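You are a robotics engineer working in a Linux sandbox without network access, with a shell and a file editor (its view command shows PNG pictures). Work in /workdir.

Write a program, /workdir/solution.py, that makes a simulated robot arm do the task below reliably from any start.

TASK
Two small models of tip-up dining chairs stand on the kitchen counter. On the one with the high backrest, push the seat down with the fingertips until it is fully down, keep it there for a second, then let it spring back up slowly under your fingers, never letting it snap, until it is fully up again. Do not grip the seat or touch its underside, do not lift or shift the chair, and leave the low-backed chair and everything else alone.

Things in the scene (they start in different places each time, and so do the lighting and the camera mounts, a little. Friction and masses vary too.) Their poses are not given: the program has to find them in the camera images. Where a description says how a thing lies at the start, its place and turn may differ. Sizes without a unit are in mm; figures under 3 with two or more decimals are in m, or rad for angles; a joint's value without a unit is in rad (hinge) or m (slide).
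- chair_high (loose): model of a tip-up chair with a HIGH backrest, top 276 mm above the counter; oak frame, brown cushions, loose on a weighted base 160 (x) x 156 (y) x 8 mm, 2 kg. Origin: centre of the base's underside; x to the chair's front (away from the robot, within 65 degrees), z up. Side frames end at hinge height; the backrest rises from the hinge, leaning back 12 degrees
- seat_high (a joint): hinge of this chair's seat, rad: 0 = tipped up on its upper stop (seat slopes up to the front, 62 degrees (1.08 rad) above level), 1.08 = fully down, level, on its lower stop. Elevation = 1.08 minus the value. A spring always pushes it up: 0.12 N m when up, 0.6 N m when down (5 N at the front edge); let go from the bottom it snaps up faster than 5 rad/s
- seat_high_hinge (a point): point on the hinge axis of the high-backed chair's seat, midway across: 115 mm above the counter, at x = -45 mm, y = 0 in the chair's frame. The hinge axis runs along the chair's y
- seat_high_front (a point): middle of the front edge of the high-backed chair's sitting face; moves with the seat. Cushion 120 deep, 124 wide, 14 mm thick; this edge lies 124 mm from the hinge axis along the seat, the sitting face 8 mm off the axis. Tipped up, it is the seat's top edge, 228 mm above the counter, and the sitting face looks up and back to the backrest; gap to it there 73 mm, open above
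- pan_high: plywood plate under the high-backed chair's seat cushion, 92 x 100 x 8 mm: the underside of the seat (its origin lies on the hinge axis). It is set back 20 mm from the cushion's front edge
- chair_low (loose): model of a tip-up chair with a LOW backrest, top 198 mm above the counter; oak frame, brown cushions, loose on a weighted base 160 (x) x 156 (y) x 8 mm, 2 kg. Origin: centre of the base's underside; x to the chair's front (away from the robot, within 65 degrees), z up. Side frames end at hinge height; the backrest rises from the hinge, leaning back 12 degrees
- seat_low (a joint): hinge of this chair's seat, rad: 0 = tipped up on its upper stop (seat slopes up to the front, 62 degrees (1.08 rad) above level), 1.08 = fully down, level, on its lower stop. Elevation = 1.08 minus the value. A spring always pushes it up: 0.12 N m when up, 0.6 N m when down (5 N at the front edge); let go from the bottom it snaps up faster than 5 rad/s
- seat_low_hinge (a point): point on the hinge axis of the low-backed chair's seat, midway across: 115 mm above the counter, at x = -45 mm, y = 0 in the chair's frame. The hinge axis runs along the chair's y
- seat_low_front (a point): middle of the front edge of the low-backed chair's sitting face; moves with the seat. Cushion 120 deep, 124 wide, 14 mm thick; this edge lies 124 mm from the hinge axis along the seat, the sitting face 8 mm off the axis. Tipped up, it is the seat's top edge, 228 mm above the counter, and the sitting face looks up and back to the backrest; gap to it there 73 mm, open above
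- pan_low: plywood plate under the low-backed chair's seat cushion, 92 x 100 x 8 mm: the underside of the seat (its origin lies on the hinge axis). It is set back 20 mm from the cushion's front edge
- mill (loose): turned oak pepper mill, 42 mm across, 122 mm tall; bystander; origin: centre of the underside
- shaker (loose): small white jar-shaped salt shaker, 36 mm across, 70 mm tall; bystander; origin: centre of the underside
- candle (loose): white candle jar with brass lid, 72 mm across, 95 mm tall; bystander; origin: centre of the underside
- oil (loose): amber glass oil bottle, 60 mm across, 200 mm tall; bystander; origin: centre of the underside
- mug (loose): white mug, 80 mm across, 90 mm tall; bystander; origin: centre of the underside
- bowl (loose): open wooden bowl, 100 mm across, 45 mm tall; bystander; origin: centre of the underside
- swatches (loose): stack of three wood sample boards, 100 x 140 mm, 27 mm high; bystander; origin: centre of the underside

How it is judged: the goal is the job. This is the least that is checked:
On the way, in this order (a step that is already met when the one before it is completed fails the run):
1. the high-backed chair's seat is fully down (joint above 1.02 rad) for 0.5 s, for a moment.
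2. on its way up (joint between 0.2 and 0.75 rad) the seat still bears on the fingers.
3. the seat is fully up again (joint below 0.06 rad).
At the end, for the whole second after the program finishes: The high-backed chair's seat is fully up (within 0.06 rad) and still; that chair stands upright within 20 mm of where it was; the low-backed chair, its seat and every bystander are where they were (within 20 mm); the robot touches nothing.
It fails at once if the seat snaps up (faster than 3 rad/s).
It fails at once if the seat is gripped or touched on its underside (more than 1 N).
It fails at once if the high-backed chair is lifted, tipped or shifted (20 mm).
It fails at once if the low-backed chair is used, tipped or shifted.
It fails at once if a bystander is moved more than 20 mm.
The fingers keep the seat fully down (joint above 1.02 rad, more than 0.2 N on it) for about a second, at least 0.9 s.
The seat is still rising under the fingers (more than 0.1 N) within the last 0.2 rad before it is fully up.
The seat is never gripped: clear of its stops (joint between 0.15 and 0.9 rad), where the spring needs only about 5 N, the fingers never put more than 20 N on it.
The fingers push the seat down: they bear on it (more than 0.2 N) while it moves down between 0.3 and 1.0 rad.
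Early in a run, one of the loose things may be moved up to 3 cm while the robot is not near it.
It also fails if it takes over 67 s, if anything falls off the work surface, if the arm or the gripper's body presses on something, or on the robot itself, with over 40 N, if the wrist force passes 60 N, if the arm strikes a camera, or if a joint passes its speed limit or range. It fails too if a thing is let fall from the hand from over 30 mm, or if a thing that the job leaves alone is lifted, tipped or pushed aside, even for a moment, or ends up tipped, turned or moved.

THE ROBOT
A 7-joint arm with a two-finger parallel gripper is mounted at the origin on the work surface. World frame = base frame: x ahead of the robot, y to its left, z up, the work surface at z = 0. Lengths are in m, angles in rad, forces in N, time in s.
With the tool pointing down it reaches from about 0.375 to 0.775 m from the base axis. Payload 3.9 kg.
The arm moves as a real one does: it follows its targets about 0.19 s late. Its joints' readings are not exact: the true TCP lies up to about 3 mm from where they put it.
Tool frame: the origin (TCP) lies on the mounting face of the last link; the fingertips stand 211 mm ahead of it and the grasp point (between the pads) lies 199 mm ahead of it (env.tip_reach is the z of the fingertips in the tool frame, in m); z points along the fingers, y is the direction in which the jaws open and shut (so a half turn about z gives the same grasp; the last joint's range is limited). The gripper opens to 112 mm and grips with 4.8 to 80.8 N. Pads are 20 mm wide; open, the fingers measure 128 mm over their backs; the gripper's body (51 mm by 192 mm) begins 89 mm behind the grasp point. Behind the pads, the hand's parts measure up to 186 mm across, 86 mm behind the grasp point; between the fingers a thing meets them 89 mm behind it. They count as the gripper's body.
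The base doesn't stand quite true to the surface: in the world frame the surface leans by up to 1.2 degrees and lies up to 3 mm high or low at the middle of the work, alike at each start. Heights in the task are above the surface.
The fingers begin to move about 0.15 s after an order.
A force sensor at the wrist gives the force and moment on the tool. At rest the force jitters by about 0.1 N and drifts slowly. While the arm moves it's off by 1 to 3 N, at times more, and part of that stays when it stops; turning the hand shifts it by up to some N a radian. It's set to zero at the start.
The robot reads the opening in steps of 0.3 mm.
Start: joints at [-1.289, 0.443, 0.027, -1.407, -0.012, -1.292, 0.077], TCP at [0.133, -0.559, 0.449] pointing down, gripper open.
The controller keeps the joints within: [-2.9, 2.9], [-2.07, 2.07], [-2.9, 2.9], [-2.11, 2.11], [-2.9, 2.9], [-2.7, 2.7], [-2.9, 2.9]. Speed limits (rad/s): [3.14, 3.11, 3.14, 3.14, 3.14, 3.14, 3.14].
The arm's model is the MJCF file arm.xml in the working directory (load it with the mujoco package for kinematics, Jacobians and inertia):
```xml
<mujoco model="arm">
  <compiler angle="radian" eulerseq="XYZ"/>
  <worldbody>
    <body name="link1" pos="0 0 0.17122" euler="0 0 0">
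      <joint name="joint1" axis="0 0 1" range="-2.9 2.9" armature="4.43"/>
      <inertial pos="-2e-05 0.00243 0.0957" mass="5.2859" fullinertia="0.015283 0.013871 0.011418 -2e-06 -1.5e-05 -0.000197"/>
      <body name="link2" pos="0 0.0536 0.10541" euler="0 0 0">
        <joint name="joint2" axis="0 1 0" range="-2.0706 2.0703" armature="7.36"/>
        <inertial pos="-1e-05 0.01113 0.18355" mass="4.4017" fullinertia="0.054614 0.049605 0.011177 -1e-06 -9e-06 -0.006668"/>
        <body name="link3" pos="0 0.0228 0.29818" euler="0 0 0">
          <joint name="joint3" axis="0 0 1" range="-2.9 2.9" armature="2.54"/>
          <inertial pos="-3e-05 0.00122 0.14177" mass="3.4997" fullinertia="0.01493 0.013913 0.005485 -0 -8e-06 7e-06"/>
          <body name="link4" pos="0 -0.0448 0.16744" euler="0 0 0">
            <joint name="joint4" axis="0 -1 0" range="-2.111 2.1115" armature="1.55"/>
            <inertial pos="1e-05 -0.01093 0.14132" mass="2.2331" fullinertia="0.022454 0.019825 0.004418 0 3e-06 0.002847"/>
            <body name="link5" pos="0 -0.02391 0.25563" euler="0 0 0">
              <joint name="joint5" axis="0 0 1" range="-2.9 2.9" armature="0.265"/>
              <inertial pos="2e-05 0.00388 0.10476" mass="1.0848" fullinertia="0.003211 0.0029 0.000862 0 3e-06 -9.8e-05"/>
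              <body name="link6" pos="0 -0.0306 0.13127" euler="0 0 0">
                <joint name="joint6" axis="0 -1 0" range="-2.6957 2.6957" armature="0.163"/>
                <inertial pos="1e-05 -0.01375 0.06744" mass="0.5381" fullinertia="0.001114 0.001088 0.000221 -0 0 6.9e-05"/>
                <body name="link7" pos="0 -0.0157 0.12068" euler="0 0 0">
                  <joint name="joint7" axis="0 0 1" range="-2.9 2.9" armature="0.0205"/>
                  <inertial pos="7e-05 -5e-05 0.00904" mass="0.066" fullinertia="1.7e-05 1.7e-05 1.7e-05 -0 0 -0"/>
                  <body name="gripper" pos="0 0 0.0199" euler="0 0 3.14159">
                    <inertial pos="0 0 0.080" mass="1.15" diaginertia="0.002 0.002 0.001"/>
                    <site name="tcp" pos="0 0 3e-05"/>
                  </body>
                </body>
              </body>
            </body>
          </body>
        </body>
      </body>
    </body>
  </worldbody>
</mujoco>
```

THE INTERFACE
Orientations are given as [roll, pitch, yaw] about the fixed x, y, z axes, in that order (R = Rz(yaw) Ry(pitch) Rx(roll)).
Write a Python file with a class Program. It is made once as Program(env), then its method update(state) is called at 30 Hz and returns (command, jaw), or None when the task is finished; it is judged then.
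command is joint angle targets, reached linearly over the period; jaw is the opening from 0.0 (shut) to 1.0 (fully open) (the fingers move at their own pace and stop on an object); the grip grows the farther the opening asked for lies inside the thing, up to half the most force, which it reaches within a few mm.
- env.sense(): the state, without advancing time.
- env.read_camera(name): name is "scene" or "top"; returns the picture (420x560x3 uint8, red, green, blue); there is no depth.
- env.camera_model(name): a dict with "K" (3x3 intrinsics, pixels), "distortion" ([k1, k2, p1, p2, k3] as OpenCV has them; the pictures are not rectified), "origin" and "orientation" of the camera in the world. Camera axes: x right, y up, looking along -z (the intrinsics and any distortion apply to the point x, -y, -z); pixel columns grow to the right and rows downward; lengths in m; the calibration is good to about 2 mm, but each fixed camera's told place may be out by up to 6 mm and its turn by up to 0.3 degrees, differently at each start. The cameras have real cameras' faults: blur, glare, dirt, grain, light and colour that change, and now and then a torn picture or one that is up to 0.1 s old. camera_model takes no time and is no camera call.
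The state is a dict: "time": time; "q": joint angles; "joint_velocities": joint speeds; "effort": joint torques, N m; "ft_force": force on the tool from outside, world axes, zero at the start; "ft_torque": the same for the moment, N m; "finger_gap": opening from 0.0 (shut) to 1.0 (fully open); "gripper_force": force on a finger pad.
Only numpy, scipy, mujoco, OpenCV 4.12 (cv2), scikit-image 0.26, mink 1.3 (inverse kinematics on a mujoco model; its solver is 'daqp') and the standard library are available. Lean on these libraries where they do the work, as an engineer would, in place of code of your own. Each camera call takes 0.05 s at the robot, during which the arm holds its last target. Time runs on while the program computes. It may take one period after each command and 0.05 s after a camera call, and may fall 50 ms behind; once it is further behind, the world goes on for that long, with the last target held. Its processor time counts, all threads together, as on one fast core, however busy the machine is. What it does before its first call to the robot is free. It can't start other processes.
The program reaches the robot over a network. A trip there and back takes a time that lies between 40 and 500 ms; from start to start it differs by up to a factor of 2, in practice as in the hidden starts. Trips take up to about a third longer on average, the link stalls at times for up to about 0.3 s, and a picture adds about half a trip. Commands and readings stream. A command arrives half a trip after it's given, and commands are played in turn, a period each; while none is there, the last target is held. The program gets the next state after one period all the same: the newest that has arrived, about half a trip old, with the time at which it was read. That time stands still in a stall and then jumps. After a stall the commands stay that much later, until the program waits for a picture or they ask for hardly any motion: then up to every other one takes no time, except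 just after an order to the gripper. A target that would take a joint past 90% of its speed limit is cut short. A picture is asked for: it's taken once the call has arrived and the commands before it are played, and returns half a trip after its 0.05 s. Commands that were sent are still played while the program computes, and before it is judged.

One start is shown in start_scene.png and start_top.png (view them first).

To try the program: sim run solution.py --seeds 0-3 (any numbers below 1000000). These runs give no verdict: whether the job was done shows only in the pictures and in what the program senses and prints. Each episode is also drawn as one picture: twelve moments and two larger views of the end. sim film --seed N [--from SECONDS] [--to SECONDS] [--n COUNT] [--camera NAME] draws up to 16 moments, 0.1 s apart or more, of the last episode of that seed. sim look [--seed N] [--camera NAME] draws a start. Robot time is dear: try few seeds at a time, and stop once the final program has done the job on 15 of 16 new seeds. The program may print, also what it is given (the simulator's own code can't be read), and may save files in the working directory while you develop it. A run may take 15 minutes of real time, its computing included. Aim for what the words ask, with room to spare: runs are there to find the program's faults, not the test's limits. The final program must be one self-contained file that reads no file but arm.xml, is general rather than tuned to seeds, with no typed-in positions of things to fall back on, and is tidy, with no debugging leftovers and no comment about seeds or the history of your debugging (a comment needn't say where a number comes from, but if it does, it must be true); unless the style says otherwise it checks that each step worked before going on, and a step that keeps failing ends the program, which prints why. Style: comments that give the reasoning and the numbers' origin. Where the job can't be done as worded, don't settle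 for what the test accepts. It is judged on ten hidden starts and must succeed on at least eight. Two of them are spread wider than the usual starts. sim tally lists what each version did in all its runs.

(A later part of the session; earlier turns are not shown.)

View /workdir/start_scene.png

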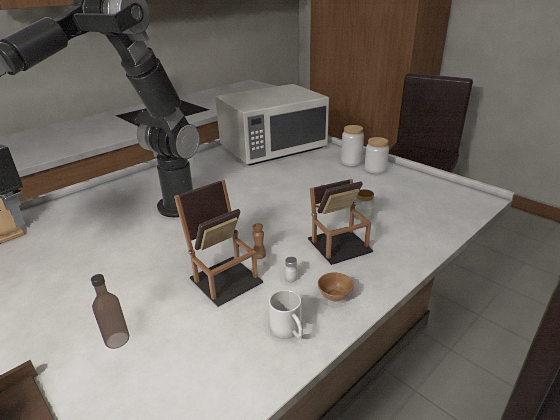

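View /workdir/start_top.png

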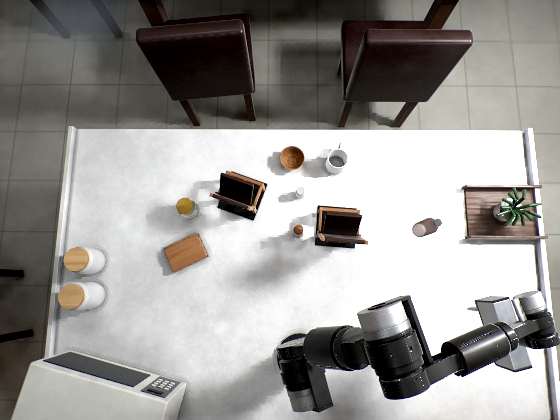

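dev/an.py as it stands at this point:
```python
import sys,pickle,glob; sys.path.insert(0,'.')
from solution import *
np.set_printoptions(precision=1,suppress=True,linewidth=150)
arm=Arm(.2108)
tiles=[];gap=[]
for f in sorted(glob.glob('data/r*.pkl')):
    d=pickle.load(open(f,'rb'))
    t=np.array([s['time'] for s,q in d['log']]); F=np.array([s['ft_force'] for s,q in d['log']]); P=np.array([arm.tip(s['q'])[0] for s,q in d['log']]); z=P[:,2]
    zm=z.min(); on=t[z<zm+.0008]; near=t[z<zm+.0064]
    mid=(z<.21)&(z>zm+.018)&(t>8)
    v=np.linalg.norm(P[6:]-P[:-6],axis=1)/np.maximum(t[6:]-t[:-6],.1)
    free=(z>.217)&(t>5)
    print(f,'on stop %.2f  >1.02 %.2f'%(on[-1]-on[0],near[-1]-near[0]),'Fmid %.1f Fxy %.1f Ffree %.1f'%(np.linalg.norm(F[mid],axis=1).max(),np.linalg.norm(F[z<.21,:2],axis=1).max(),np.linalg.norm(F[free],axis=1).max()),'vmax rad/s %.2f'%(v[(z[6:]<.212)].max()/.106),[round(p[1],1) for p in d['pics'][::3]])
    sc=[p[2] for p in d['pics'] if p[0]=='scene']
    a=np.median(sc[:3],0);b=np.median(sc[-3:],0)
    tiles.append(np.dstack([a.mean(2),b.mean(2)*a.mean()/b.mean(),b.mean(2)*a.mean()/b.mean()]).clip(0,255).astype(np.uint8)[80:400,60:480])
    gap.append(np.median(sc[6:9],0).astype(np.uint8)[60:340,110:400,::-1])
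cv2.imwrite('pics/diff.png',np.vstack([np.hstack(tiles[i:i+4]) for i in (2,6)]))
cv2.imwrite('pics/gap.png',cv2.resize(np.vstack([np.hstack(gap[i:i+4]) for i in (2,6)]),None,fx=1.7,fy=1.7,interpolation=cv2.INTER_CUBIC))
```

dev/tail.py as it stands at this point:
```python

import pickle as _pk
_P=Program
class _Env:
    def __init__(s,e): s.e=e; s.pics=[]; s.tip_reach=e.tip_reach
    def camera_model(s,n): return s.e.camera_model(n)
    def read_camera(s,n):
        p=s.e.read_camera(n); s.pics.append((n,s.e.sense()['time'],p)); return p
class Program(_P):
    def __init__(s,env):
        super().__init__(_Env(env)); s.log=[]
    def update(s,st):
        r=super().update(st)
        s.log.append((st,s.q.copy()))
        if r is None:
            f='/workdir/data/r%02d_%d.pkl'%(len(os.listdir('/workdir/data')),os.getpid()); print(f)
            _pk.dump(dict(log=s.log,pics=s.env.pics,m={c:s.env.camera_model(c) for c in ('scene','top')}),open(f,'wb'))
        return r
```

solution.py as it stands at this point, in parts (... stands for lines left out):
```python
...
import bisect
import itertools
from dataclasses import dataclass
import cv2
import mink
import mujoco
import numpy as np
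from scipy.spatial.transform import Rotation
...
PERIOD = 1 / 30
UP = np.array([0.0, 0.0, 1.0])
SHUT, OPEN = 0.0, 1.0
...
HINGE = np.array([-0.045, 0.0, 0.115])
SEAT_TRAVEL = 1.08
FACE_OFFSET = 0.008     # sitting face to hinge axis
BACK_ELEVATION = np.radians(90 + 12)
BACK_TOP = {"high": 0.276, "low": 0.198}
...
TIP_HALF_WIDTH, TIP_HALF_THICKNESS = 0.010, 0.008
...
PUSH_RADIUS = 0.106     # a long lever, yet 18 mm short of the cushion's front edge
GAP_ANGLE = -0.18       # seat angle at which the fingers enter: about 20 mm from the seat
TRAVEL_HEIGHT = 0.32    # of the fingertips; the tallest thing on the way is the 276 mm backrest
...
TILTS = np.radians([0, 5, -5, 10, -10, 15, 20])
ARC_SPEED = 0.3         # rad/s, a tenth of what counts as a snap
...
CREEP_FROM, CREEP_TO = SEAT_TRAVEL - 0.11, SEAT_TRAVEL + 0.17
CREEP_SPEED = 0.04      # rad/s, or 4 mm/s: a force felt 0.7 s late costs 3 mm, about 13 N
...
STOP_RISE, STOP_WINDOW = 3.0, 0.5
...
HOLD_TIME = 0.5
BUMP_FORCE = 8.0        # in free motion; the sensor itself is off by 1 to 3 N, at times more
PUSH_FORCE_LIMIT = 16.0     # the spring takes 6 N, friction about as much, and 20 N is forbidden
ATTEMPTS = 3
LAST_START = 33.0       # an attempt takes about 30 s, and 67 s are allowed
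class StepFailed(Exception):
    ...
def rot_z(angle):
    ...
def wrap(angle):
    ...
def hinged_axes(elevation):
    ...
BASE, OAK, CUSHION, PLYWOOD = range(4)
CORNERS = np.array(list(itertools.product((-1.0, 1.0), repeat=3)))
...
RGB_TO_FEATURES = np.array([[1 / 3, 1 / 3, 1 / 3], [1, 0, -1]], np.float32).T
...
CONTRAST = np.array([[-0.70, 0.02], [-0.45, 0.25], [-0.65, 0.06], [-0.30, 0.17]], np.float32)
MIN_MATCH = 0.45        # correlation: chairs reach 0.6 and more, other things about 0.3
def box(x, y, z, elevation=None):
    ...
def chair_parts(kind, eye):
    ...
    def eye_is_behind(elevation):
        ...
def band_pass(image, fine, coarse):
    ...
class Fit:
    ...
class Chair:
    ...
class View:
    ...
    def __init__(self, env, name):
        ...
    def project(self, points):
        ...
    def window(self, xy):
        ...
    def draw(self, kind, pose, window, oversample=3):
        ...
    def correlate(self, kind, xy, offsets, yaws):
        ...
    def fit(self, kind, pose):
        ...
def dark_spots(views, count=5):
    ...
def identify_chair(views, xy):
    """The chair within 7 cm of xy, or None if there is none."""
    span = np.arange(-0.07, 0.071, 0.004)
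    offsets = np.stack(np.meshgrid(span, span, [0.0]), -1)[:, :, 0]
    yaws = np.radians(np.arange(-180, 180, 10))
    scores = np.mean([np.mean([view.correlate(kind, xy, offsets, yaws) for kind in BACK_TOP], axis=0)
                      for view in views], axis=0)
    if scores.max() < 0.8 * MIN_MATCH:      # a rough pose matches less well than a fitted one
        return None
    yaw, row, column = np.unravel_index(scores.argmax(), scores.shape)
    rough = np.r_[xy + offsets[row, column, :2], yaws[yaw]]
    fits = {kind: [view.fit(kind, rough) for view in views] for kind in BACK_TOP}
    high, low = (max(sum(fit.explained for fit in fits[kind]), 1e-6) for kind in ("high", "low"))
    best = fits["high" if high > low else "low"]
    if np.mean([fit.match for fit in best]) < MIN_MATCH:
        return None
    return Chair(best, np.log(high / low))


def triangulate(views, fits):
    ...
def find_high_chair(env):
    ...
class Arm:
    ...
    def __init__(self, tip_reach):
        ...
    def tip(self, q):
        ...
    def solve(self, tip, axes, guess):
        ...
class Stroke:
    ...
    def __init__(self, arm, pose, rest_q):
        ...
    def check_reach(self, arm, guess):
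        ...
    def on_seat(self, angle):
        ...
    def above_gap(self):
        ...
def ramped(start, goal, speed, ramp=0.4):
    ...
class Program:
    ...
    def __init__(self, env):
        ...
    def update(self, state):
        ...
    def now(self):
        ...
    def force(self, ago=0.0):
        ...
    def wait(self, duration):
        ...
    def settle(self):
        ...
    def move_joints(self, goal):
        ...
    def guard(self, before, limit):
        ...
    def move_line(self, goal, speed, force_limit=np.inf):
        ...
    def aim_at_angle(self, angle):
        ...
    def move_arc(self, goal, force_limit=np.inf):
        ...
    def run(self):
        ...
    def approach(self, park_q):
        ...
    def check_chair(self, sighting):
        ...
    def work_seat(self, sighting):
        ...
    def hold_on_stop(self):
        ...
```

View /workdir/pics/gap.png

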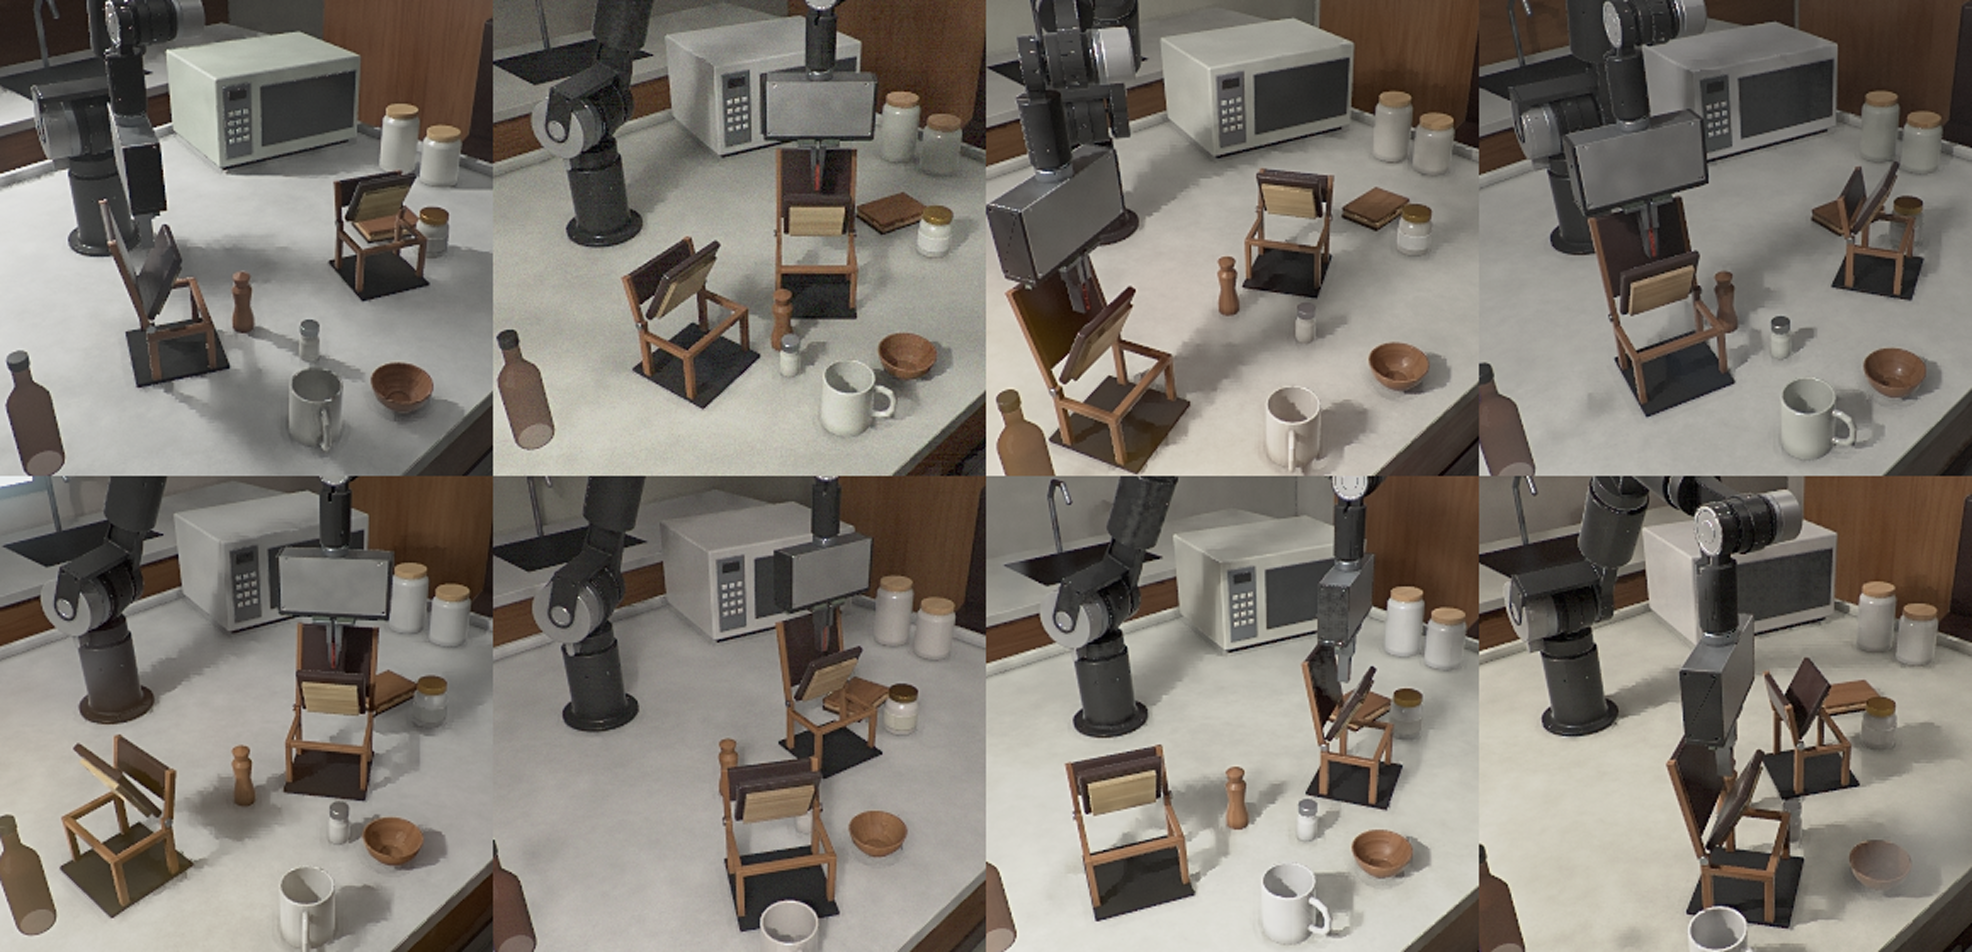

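```bash
cd /workdir; sed -i 's/import pickle as _pk/import os, pickle as _pk/' dev/tail.py; cat > dev/t5.py <<'E'
import sys,pickle,glob; sys.path.insert(0,'.')
from solution import *
class E:
    def __init__(s,d):
        s.i=-1
        if 'm' in d: s.m=d['m']; s.p=[p[2] for p in d['pics']]
        else: s.m={c:d[c+'_m'] for c in ('scene','top')}; s.p=d['scene']+d['top']
    def camera_model(s,n): return s.m[n]
    def read_camera(s,n): s.i+=1; return s.p[s.i]
for f in sorted(glob.glob('data/*.pkl')):
    e=E(pickle.load(open(f,'rb'))); V=[View(e,'scene'),View(e,'top')]
    print(f,[c and (round(float(c.highness),2),[round(x.match,2) for x in c.fits]) for c in (identify_chair(V,sp) for sp in dark_spots(V))])
E
OMP_NUM_THREADS=1 OPENBLAS_NUM_THREADS=1 python dev/t5.py; cat solution.py dev/tail.py > dev/logged.py; sim run dev/logged.py --seeds 4-5;  python dev/an.py | tail -2
```

View /workdir/pics/film_15_9.png

View /workdir/pics/film_16_1.png

```text
data/g00_900.pkl [(0.21, [0.74, 0.83]), (-0.38, [0.81, 0.93]), None, None, None]
data/g01_894.pkl [(-0.29, [0.74, 0.9]), (0.22, [0.7, 0.89]), None, None, None]
data/g02_897.pkl [(-0.17, [0.84, 0.85]), None, (0.28, [0.85, 0.85]), None, None]
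data/g03_892.pkl [(-0.21, [0.83, 0.88]), (0.39, [0.81, 0.76]), None, None, None]
data/g04_2110.pkl [(-0.25, [0.71, 0.79]), (0.32, [0.7, 0.85]), None, None, (1.57, [0.7, 0.83])]
data/g05_2113.pkl [(-0.29, [0.8, 0.9]), (0.13, [0.77, 0.82]), None, None, None]
data/r06_2888.pkl [(-0.29, [0.74, 0.9]), (0.22, [0.71, 0.88]), None, None, None]
data/r07_2889.pkl [(-0.2, [0.83, 0.89]), (0.41, [0.8, 0.76]), None, None, None]
data/r08_5847.pkl [(0.26, [0.75, 0.83]), (-0.38, [0.81, 0.92]), None, None, None]
data/r09_5849.pkl [(-0.13, [0.76, 0.89]), (0.16, [0.81, 0.84]), None, None, None]
data/r10_5846.pkl [(-0.17, [0.85, 0.85]), None, (0.28, [0.85, 0.85]), None, None]
data/r11_5848.pkl [(0.25, [0.75, 0.85]), None, (-0.14, [0.78, 0.8]), None, None]
data/r12_8568.pkl [(0.12, [0.72, 0.9]), (-0.26, [0.87, 0.85]), None, None, None]
data/r13_8592.pkl [(-0.15, [0.78, 0.83]), (0.33, [0.69, 0.82]), None, None, None]
seed 4: ran (30.87 s, 1.57 s of it while the program computed)
  peaks (forces smoothed over 0.04 s; joint_speed as a share of its limit): {'wrist_N': 12.69, 'joint_speed': 0.32}
  printed:
    high-backed chair at x 0.561, y 0.133, yaw -1.26
    seat held on its lower stop: fingertips at z 0.122, 6.8 N beyond the spring
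    done at 28.7 s: the seat is up again and the chair is in its place
    /workdir/data/r15_18842.pkl
seed 5: ran (29.91 s, 1.58 s of it while the program computed)
  peaks (forces smoothed over 0.04 s; joint_speed as a share of its limit): {'wrist_N': 13.53, 'joint_speed': 0.3}
  printed:
    high-backed chair at x 0.455, y -0.286, yaw -0.98
    seat held on its lower stop: fingertips at z 0.126, 8.4 N beyond the spring
    done at 27.6 s: the seat is up again and the chair is in its place
    /workdir/data/r14_18843.pkl
seed 4 drawn, picture: /workdir/pics/film_18_4.png
seed 5 drawn, picture: /workdir/pics/film_18_5.png
2 run
data/r14_18843.pkl on stop 1.40  >1.02 2.94 Fmid 6.3 Fxy 6.7 Ffree 4.1 vmax rad/s 0.49 [1.4, 2.2, 6.4, 10.7, 27.9]
data/r15_18842.pkl on stop 1.48  >1.02 3.03 Fmid 6.9 Fxy 5.7 Ffree 4.1 vmax rad/s 0.49 [1.2, 1.9, 7.0, 11.1, 28.9]
```

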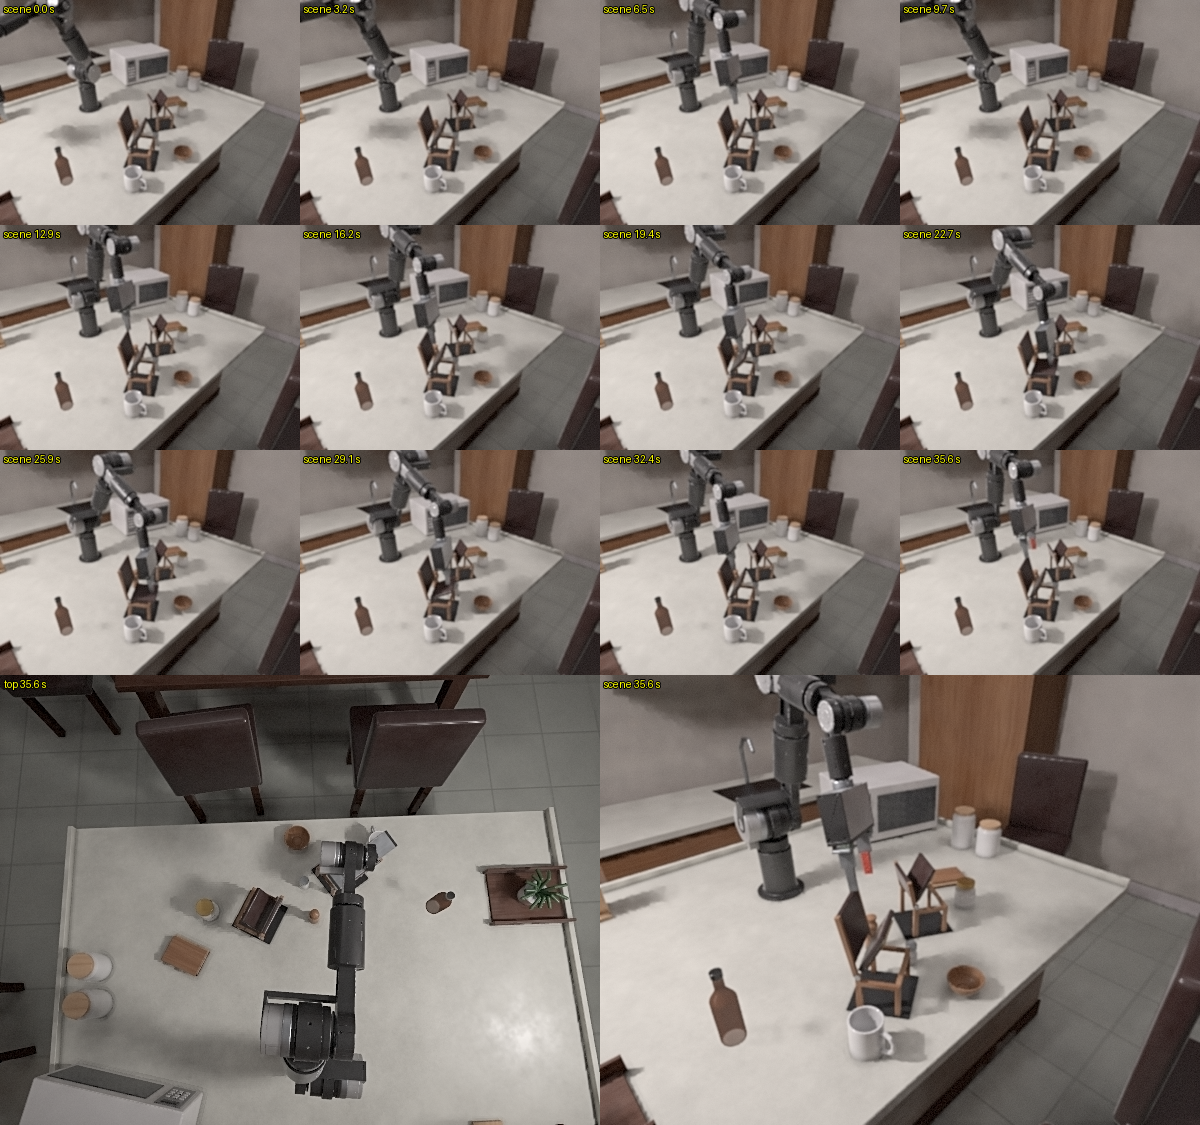

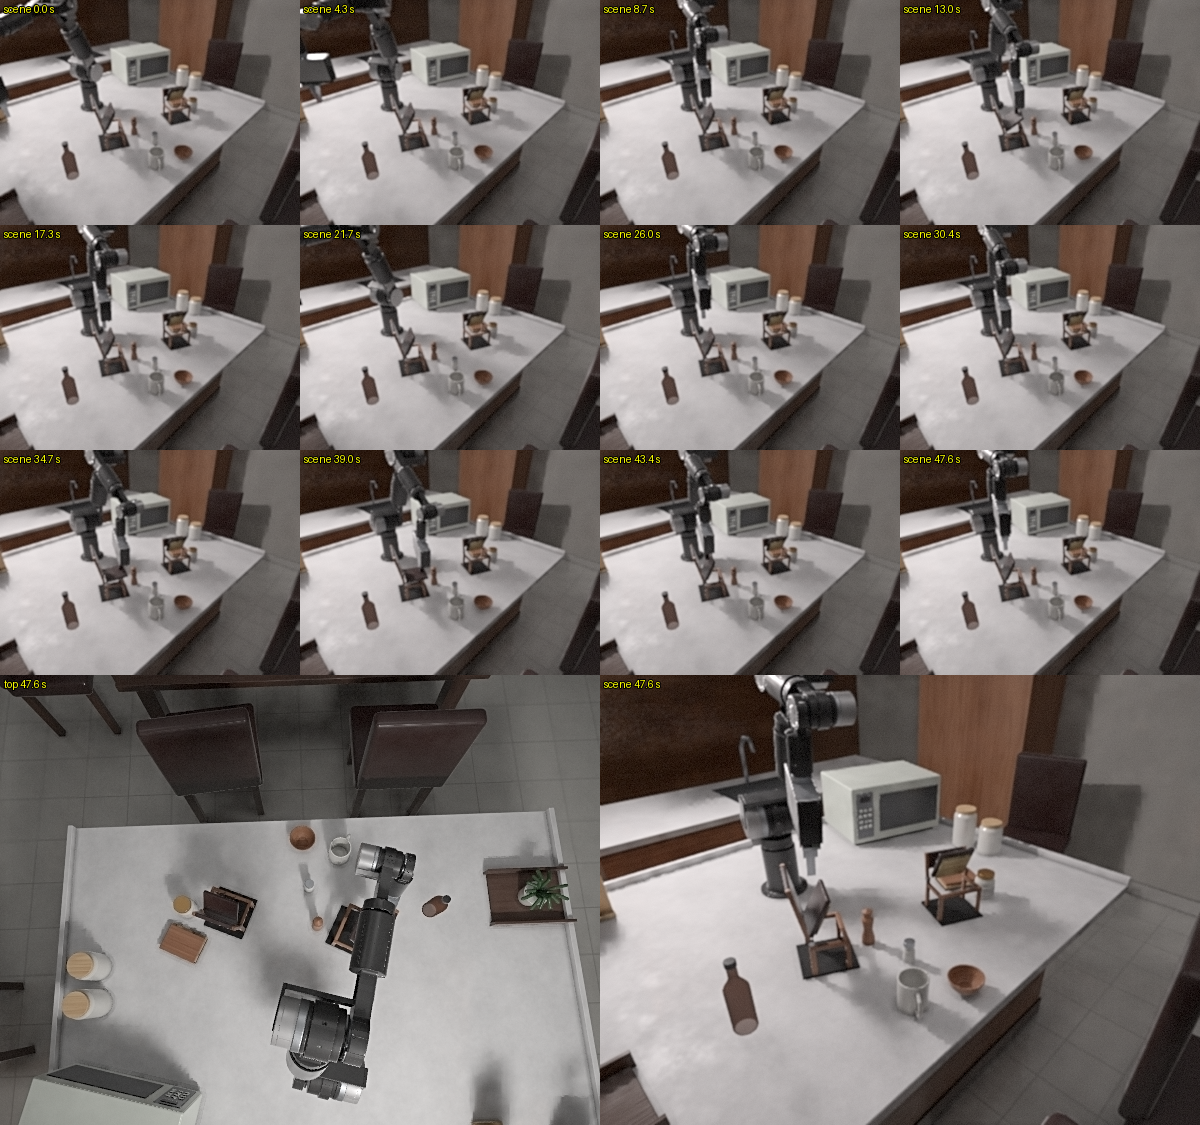

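```bash
cd /workdir; python - <<'E'
s=open('solution.py').read()
a=s.index("    rough = np.r_[xy + offsets"); b=s.index("    if np.mean([fit.match for fit in best])")
s=s[:a]+'''    poses = [np.r_[xy + offsets[row, column, :2], yaws[yaw]]] * len(views)
    # The second round starts both backrests from the better fit, so that they compare fairly.
    for _ in range(2):
        fits = {kind: [view.fit(kind, pose) for view, pose in zip(views, poses)] for kind in BACK_TOP}
        high, low = (max(sum(fit.explained for fit in fits[kind]), 1e-6) for kind in ("high", "low"))
        best = fits["high" if high > low else "low"]
        poses = [fit.pose for fit in best]
'''+s[b:]
open('solution.py','w').write(s)
E
OMP_NUM_THREADS=1 OPENBLAS_NUM_THREADS=1 python dev/t5.py; sed -n '20,65p;225,600p' solution.py
```

```text
data/g00_900.pkl [(0.21, [0.73, 0.83]), (-0.38, [0.81, 0.93]), None, None, None]
data/g01_894.pkl [(-0.27, [0.73, 0.9]), (0.22, [0.71, 0.88]), None, None, None]
data/g02_897.pkl [(-0.17, [0.84, 0.85]), None, (0.27, [0.85, 0.84]), None, None]
data/g03_892.pkl [(-0.21, [0.83, 0.88]), (0.38, [0.81, 0.76]), None, None, None]
data/g04_2110.pkl [(-0.24, [0.71, 0.79]), (0.32, [0.7, 0.85]), None, None, (0.32, [0.7, 0.85])]
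data/g05_2113.pkl [(-0.29, [0.8, 0.9]), (0.13, [0.77, 0.83]), None, None, None]
data/r06_2888.pkl [(-0.28, [0.74, 0.9]), (0.22, [0.71, 0.88]), None, None, None]
data/r07_2889.pkl [(-0.2, [0.83, 0.89]), (0.41, [0.8, 0.77]), None, None, None]
data/r08_5847.pkl [(0.25, [0.75, 0.83]), (-0.37, [0.81, 0.92]), None, None, None]
data/r09_5849.pkl [(-0.14, [0.76, 0.89]), (0.16, [0.81, 0.83]), None, None, None]
data/r10_5846.pkl [(-0.17, [0.85, 0.86]), None, (0.27, [0.85, 0.84]), None, None]
data/r11_5848.pkl [(0.25, [0.75, 0.85]), None, (-0.14, [0.78, 0.81]), None, None]
data/r12_8568.pkl [(0.11, [0.71, 0.91]), (-0.26, [0.87, 0.85]), None, None, None]
data/r13_8592.pkl [(-0.16, [0.78, 0.83]), (0.28, [0.72, 0.82]), None, None, None]
data/r14_18843.pkl [(-0.3, [0.82, 0.9]), (0.14, [0.76, 0.82]), None, None, None]
data/r15_18842.pkl [(-0.25, [0.71, 0.8]), (0.32, [0.7, 0.85]), None, None, (0.32, [0.7, 0.85])]
from scipy.spatial.transform import Rotation

cv2.setNumThreads(1)    # processor time of all threads counts, so more threads gain nothing

PERIOD = 1 / 30
UP = np.array([0.0, 0.0, 1.0])
SHUT, OPEN = 0.0, 1.0

# The chair, from the task's description.
HINGE = np.array([-0.045, 0.0, 0.115])
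SEAT_TRAVEL = 1.08
FACE_OFFSET = 0.008     # sitting face to hinge axis
BACK_ELEVATION = np.radians(90 + 12)
BACK_TOP = {"high": 0.276, "low": 0.198}

# Half sizes of the shut fingertips: pads 20 mm wide, fingers (128 - 112) / 2 mm thick.
TIP_HALF_WIDTH, TIP_HALF_THICKNESS = 0.010, 0.008

# The push.
PUSH_RADIUS = 0.106     # a long lever, yet 18 mm short of the cushion's front edge
GAP_ANGLE = -0.18       # seat angle at which the fingers enter: about 20 mm from the seat
TRAVEL_HEIGHT = 0.32    # of the fingertips; the tallest thing on the way is the 276 mm backrest
# An upright hand is best. Pointing the fingers outward (+) or inward helps to reach a far or
# near chair; the backrest leans 12 degrees and the seat 28, which leaves room for that.
TILTS = np.radians([0, 5, -5, 10, -10, 15, 20])
ARC_SPEED = 0.3         # rad/s, a tenth of what counts as a snap
# The lower stop's height is unsure by 3 mm (arm) + 3 mm (surface) + some 6 mm (its lean),
# which is 0.11 rad at PUSH_RADIUS. Searching deeper does no harm, so that end has more room.
CREEP_FROM, CREEP_TO = SEAT_TRAVEL - 0.11, SEAT_TRAVEL + 0.17
CREEP_SPEED = 0.04      # rad/s, or 4 mm/s: a force felt 0.7 s late costs 3 mm, about 13 N
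# Measured at that speed, the force rises by 18 N/s on the stop and drifts by 1 N/s before it.
STOP_RISE, STOP_WINDOW = 3.0, 0.5
# Feeling the stop, the link's delay, the arm's lag and the unloading were measured to keep the
# seat on its stop for another 0.9 s, so this makes a full second with some to spare.
HOLD_TIME = 0.5
BUMP_FORCE = 8.0        # in free motion; the sensor itself is off by 1 to 3 N, at times more
PUSH_FORCE_LIMIT = 16.0     # the spring takes 6 N, friction about as much, and 20 N is forbidden
ATTEMPTS = 3
LAST_START = 33.0       # an attempt takes about 30 s, and 67 s are allowed


class StepFailed(Exception):
    """A step did not have the result it should have; the message says why."""


def rot_z(angle):
                        for slope in slopes]
            change = np.linalg.lstsq(np.transpose(jacobian), (root * (seen - expected)).ravel(), rcond=None)[0]
            pose += np.clip(change, -3, 3) * steps
        match = (expected * seen).sum() / (np.linalg.norm(expected) * np.linalg.norm(seen) + 1e-9)
        return Fit(pose, float(match), float((seen ** 2).sum() - ((seen - expected) ** 2).sum()))


def dark_spots(views, count=5):
    """The places in front of the robot where every camera sees most of something chair-like."""
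    grid = np.stack(np.meshgrid(np.arange(0.1, 0.92, 0.01), np.arange(-0.75, 0.75, 0.01), [0.0]), -1)[:, :, 0]
    score = np.ones(grid.shape[:2])
    for view in views:
        darkness = cv2.blur(view.darkness, (25, 25))
        score *= sum(cv2.remap(darkness, view.project(grid + z * UP).astype(np.float32), None, cv2.INTER_LINEAR)
                     for z in (0.0, 0.08, 0.16))
    score[np.linalg.norm(grid, axis=-1) < 0.28] = 0     # the robot's own base is dark too
    spots = []
    for _ in range(count):
        spot = grid[np.unravel_index(score.argmax(), score.shape)]
        score[np.linalg.norm(grid - spot, axis=-1) < 0.13] = 0  # closer than this is the same chair
        spots.append(spot[:2])
    return spots


def identify_chair(views, xy):
    """The chair within 7 cm of xy, or None if there is none."""
    span = np.arange(-0.07, 0.071, 0.004)
    offsets = np.stack(np.meshgrid(span, span, [0.0]), -1)[:, :, 0]
    yaws = np.radians(np.arange(-180, 180, 10))
    scores = np.mean([np.mean([view.correlate(kind, xy, offsets, yaws) for kind in BACK_TOP], axis=0)
                      for view in views], axis=0)
    if scores.max() < 0.8 * MIN_MATCH:      # a rough pose matches less well than a fitted one
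        return None
    yaw, row, column = np.unravel_index(scores.argmax(), scores.shape)
    poses = [np.r_[xy + offsets[row, column, :2], yaws[yaw]]] * len(views)
    # The second round starts both backrests from the better fit, so that they compare fairly.
    for _ in range(2):
        fits = {kind: [view.fit(kind, pose) for view, pose in zip(views, poses)] for kind in BACK_TOP}
        high, low = (max(sum(fit.explained for fit in fits[kind]), 1e-6) for kind in ("high", "low"))
        best = fits["high" if high > low else "low"]
        poses = [fit.pose for fit in best]
    if np.mean([fit.match for fit in best]) < MIN_MATCH:
        return None
    return Chair(best, np.log(high / low))


def triangulate(views, fits):
    """The chair's x, y, yaw from the cameras' lines of sight and the height of the counter."""
    ray_error, height_error = 0.005, 0.004  # from the stated camera and surface tolerances
    middle = HINGE[2] * UP
    rows, values = [UP / height_error], [0.0]
    for view, fit in zip(views, fits):
        origin = np.r_[fit.pose[:2], 0.0]
        ray = origin + middle - view.eye
        across = (np.eye(3) - np.outer(ray, ray) / (ray @ ray)) / ray_error
        rows.extend(across)
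        values.extend(across @ origin)
    xy = np.linalg.lstsq(np.array(rows), np.array(values), rcond=None)[0][:2]
    return np.r_[xy, np.angle(sum(np.exp(1j * fit.pose[2]) for fit in fits))]


def find_high_chair(env):
    """The high-backed chair's pose, and its fit in the scene camera alone for later checks."""
    views = [View(env, "scene"), View(env, "top")]
    chairs = []
    for spot in dark_spots(views):
        chair = identify_chair(views, spot)
        # Two bases 156 mm wide can't stand closer than that: such a find is a repeat.
        if chair and all(np.linalg.norm(chair.fits[0].pose[:2] - other.fits[0].pose[:2]) > 0.14
                         for other in chairs):
            chairs.append(chair)
        if len(chairs) == 2:
            break
    if not chairs:
        raise StepFailed("no chair was seen")
    # Seen edge-on, one backrest says little, so the chairs are weighed against each other.
    # In pictures the high one scores 0.1 to 0.4 and the low one as much below zero.
    high, *others = sorted(chairs, key=lambda chair: -chair.highness)
    if high.highness < -0.03 or high.highness - (others[0].highness if others else 0.0) < 0.08:
        raise StepFailed("no chair is clearly the high-backed one")
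    scene, top = high.fits
    apart = scene.pose - top.pose
    # Each camera may be out by 6 mm plus 0.3 degrees at 1.5 m, which makes 14 mm. On the
    # counter, the scene camera's slant doubles its share.
    if np.linalg.norm(apart[:2]) > 0.045 or abs(wrap(apart[2])) > 0.15:
        raise StepFailed("the two cameras disagree about the chair's pose")
    return triangulate(views, high.fits), scene


# ---------------------------------------------------------------- planning the motion

class Arm:
    """Kinematics of the fingertips."""

    def __init__(self, tip_reach):
        self.tip_reach = tip_reach
        self.model = mujoco.MjModel.from_xml_path("arm.xml")
        self.configuration = mink.Configuration(self.model)
        self.limits = [mink.ConfigurationLimit(self.model)]
        self.tool = mink.FrameTask("tcp", "site", position_cost=1.0, orientation_cost=0.5, lm_damping=1.0)
        # Keeping joint 3 at zero uses up the spare joint and keeps the elbow high.
        self.posture = mink.PostureTask(self.model, cost=[0, 0, 0.1, 0, 0, 0, 0])
        self.posture.set_target(np.zeros(7))

    def tip(self, q):
        """Position of the fingertips and the tool's axes."""
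        self.configuration.update(q)
        tcp = self.configuration.get_transform_frame_to_world("tcp", "site")
        axes = tcp.rotation().as_matrix()
        return tcp.translation() + self.tip_reach * axes[:, 2], axes

    def solve(self, tip, axes, guess):
        """Joint angles near `guess` that put the fingertips there."""
        self.tool.set_target(mink.SE3.from_rotation_and_translation(
            mink.SO3.from_matrix(axes), tip - self.tip_reach * axes[:, 2]))
        self.configuration.update(guess)
        for _ in range(60):
            step = mink.solve_ik(self.configuration, [self.tool, self.posture], 1.0, "daqp",
                                 damping=1e-6, limits=self.limits)
            self.configuration.integrate_inplace(step, 1.0)
            if np.linalg.norm(self.tool.compute_error(self.configuration)) < 2e-5:
                return self.configuration.q.copy()
        raise StepFailed("the chair is out of reach")


class Stroke:
    """Where the fingertips go for one chair pose; the hand keeps one attitude throughout."""

    def __init__(self, arm, pose, rest_q):
        self.origin, self.turn = np.r_[pose[:2], 0.0], rot_z(pose[2])
        azimuth = np.arctan2(pose[1], pose[0])
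        sideways = rot_z(azimuth)[:, 1]
        guess = np.r_[azimuth, rest_q[1:]]
        # The jaws lie along the hinge, so the hand's thin side faces the backrest. Of the two
        # ways round, take the one nearer to the last joint's rest angle.
        flip = np.sign(arm.tip(guess)[1][:, 1] @ self.turn[:, 1]) or 1.0
        upright = self.turn * [-flip, flip, -1.0]
        for tilt in TILTS:
            self.axes = Rotation.from_rotvec(-tilt * sideways).as_matrix() @ upright
            try:
                self.hover_q = self.check_reach(arm, guess)
                return
            except StepFailed:
                continue
        raise StepFailed("the chair is out of reach")

    def check_reach(self, arm, guess):
        """Solve the whole stroke once and return the joint angles above the gap."""
        points = [self.above_gap()] + [self.on_seat(angle) for angle in np.linspace(GAP_ANGLE, CREEP_TO, 7)]
        path = []
        for point in points:
            guess = arm.solve(point, self.axes, guess)
            # A nearly straight elbow is singular; nor should any joint come near its limit.
            if guess[3] > -0.4 or np.any(np.abs(guess) > arm.model.jnt_range[:, 1] - 0.06):
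                raise StepFailed("the chair is out of reach")
            path.append(guess)
        return path[0]

    def on_seat(self, angle):
        """The fingertips' centre when they hold the seat's joint at this angle."""
        along, normal = (self.turn @ axis for axis in hinged_axes(SEAT_TRAVEL - angle))
        # The tips' front edge stays on one spot of the cushion, and their lowest corner on its face.
        radius = PUSH_RADIUS - TIP_HALF_WIDTH * abs(along @ self.axes[:, 0])
        lift = np.abs(normal @ self.axes[:, :2]) @ [TIP_HALF_WIDTH, TIP_HALF_THICKNESS]
        return self.origin + self.turn @ HINGE + radius * along + (FACE_OFFSET + lift) * normal

    def above_gap(self):
        """The point at travel height from which the fingers go into the gap lengthwise."""
        inside, pointing = self.on_seat(GAP_ANGLE), self.axes[:, 2]
        return inside + pointing * (TRAVEL_HEIGHT - inside[2]) / pointing[2]


def ramped(start, goal, speed, ramp=0.4):
    """Values from start to goal, one a period: speeding up for `ramp` s, steady, slowing down."""
    steady = np.ones(max(int(np.ceil(np.abs(goal - start).max() / speed / PERIOD)), 1))
    progress = np.cumsum(np.convolve(steady, np.hanning(round(ramp / PERIOD) + 2)[1:-1]))
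    return [start + share * (goal - start) for share in progress / progress[-1]]


# ---------------------------------------------------------------- doing the job

class Program:
    """The steps are generators: each `yield` sends self.q and self.jaw and brings a new state."""

    def __init__(self, env):
        self.env = env
        self.arm = Arm(env.tip_reach)
        self.states = []
        self.q = None
        self.jaw = SHUT
        self.stroke = None
        self.seat_angle = GAP_ANGLE     # where on the arc the fingers have been sent
        self.steps = self.run()

    def update(self, state):
        if not self.states or state["time"] > self.now:     # a stalled link repeats the last state
            self.states.append(state)
        try:
            next(self.steps)
        except StopIteration:
            return None
        return self.q.copy(), self.jaw

    @property
    def now(self):
        return self.states[-1]["time"]

    def force(self, ago=0.0):
        """Wrist force, averaged over the last three readings taken at least `ago` s back."""
        end = max(bisect.bisect_right(self.states, self.now - ago, key=lambda state: state["time"]), 1)
        return np.mean([state["ft_force"] for state in self.states[max(end - 3, 0):end]], axis=0)

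    # Basic motions

    def wait(self, duration):
        """Timed by the robot's clock, since commands that ask for no motion may take no time."""
        end = self.now + duration
        while self.now < end:
            yield

    def settle(self):
        """Wait until the readings show the arm at rest on its target."""
        deadline = self.now + 3.0
        while (np.abs(self.states[-1]["q"] - self.q).max() > 0.004
               or np.abs(self.states[-1]["joint_velocities"]).max() > 0.01):
            if self.now > deadline:
                raise StepFailed("the arm did not reach its target")
            yield

    def move_joints(self, goal):
        for q in ramped(self.q, goal, 1.0, ramp=0.8):   # a third of the speed limit
            self.q = q
            yield

    def guard(self, before, limit):
        if np.linalg.norm(self.force() - before) > limit:
            raise StepFailed(f"the fingers met more than {limit:.0f} N on their way")

    def move_line(self, goal, speed, force_limit=np.inf):
        before = self.force()
        for tip in ramped(self.arm.tip(self.q)[0], goal, speed):
            self.guard(before, force_limit)
            self.q = self.arm.solve(tip, self.stroke.axes, self.q)
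            yield

    def aim_at_angle(self, angle):
        self.q = self.arm.solve(self.stroke.on_seat(angle), self.stroke.axes, self.q)
        self.seat_angle = angle

    def move_arc(self, goal, force_limit=np.inf):
        before = self.force()
        for angle in ramped(self.seat_angle, goal, ARC_SPEED):
            self.guard(before, force_limit)
            self.aim_at_angle(angle)
            yield

    # The steps of the job

    def run(self):
        self.q = np.array(self.states[-1]["q"])
        tip, axes = self.arm.tip(self.q)
        # Straight above the start the arm is clear of everything and out of both cameras' way.
        park_q = self.arm.solve(np.r_[tip[:2], TRAVEL_HEIGHT], axes, self.q)
        for attempt in range(1, ATTEMPTS + 1):
            yield from self.move_joints(park_q)
            try:
                sighting = yield from self.approach(park_q)
                yield from self.work_seat(sighting)
                break
            except StepFailed as failure:
                print(f"attempt {attempt} failed at {self.now:.1f} s: {failure}")
            if attempt == ATTEMPTS or self.now > LAST_START:
                print("giving up: the seat has not been worked as asked")
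                return
        self.jaw = OPEN
        yield from self.wait(1.0)
        try:
            self.check_chair(sighting)
            print(f"done at {self.now:.1f} s: the seat is up again and the chair is in its place")
        except StepFailed as failure:
            print(f"the seat was pushed and released, but {failure}")

    def approach(self, park_q):
        """Find the chair and go above its gap; returns how the scene camera saw it."""
        pose, sighting = find_high_chair(self.env)
        print(f"high-backed chair at x {pose[0]:.3f}, y {pose[1]:.3f}, yaw {pose[2]:.2f}")
        self.stroke = Stroke(self.arm, pose, park_q)
        yield from self.move_joints(self.stroke.hover_q)
        yield from self.settle()
        if self.states[-1]["finger_gap"] > 0.05:
            raise StepFailed("the fingers did not shut")
        self.check_chair(sighting)
        return sighting

    def check_chair(self, sighting):
        """The chair must look as it did, seat up. The arm hides it from the top camera by now."""
        fit = View(self.env, "scene").fit("high", sighting.pose)
        change = fit.pose - sighting.pose
        # An unmoved chair repeats within about 1 mm and 0.01 rad, with 90 % of its match or more.
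        if np.linalg.norm(change[:2]) > 0.004 or abs(change[2]) > 0.06 or fit.match < 0.7 * sighting.match:
            raise StepFailed("the chair no longer looks as it did when it was found")

    def work_seat(self, sighting):
        """Down, hold, up. Whatever goes wrong, the seat is let up slowly and the hand withdrawn."""
        self.seat_angle = GAP_ANGLE
        failure = None
        try:
            yield from self.move_line(self.stroke.on_seat(GAP_ANGLE), 0.04, BUMP_FORCE)
            yield from self.settle()
            self.check_chair(sighting)
            yield from self.move_arc(CREEP_FROM, PUSH_FORCE_LIMIT)
            yield from self.settle()
            yield from self.hold_on_stop()
        except StepFailed as error:
            failure = error
        if self.seat_angle > GAP_ANGLE:
            # The arc ends beyond the upper stop, so the seat comes to rest before the fingers leave it.
            yield from self.move_arc(GAP_ANGLE)
        yield from self.move_line(self.stroke.above_gap(), 0.06)
        yield from self.settle()
        if failure:
            raise failure

    def hold_on_stop(self):
        """From just above the lower stop, creep on until it is felt, and stay on it."""
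        yield from self.wait(STOP_WINDOW)   # lets the sensor's error from the faster arc pass
        while self.seat_angle < CREEP_TO:
            spring = self.force(STOP_WINDOW)[2]
            if self.force()[2] < spring + STOP_RISE:
                self.aim_at_angle(self.seat_angle + CREEP_SPEED * PERIOD)
                yield
                continue
            # The target has run ahead of the delayed readings. Take that back but for 0.5 mm,
            # which keeps the seat pressed on its stop.
            height = self.arm.tip(self.states[-1]["q"])[0][2]
            ahead = height - self.arm.tip(self.q)[0][2]
            self.aim_at_angle(self.seat_angle - max(ahead - 0.0005, 0.0) / PUSH_RADIUS)
            yield from self.wait(HOLD_TIME)
            # A real stop still pushes back, which a jump in the sensor's reading would not.
            extra = self.force()[2] - spring
            if extra > STOP_RISE / 2:
                print(f"seat held on its lower stop: fingertips at z {height:.3f}, {extra:.1f} N beyond the spring")
                return
        raise StepFailed("the seat's lower stop was not felt")
```

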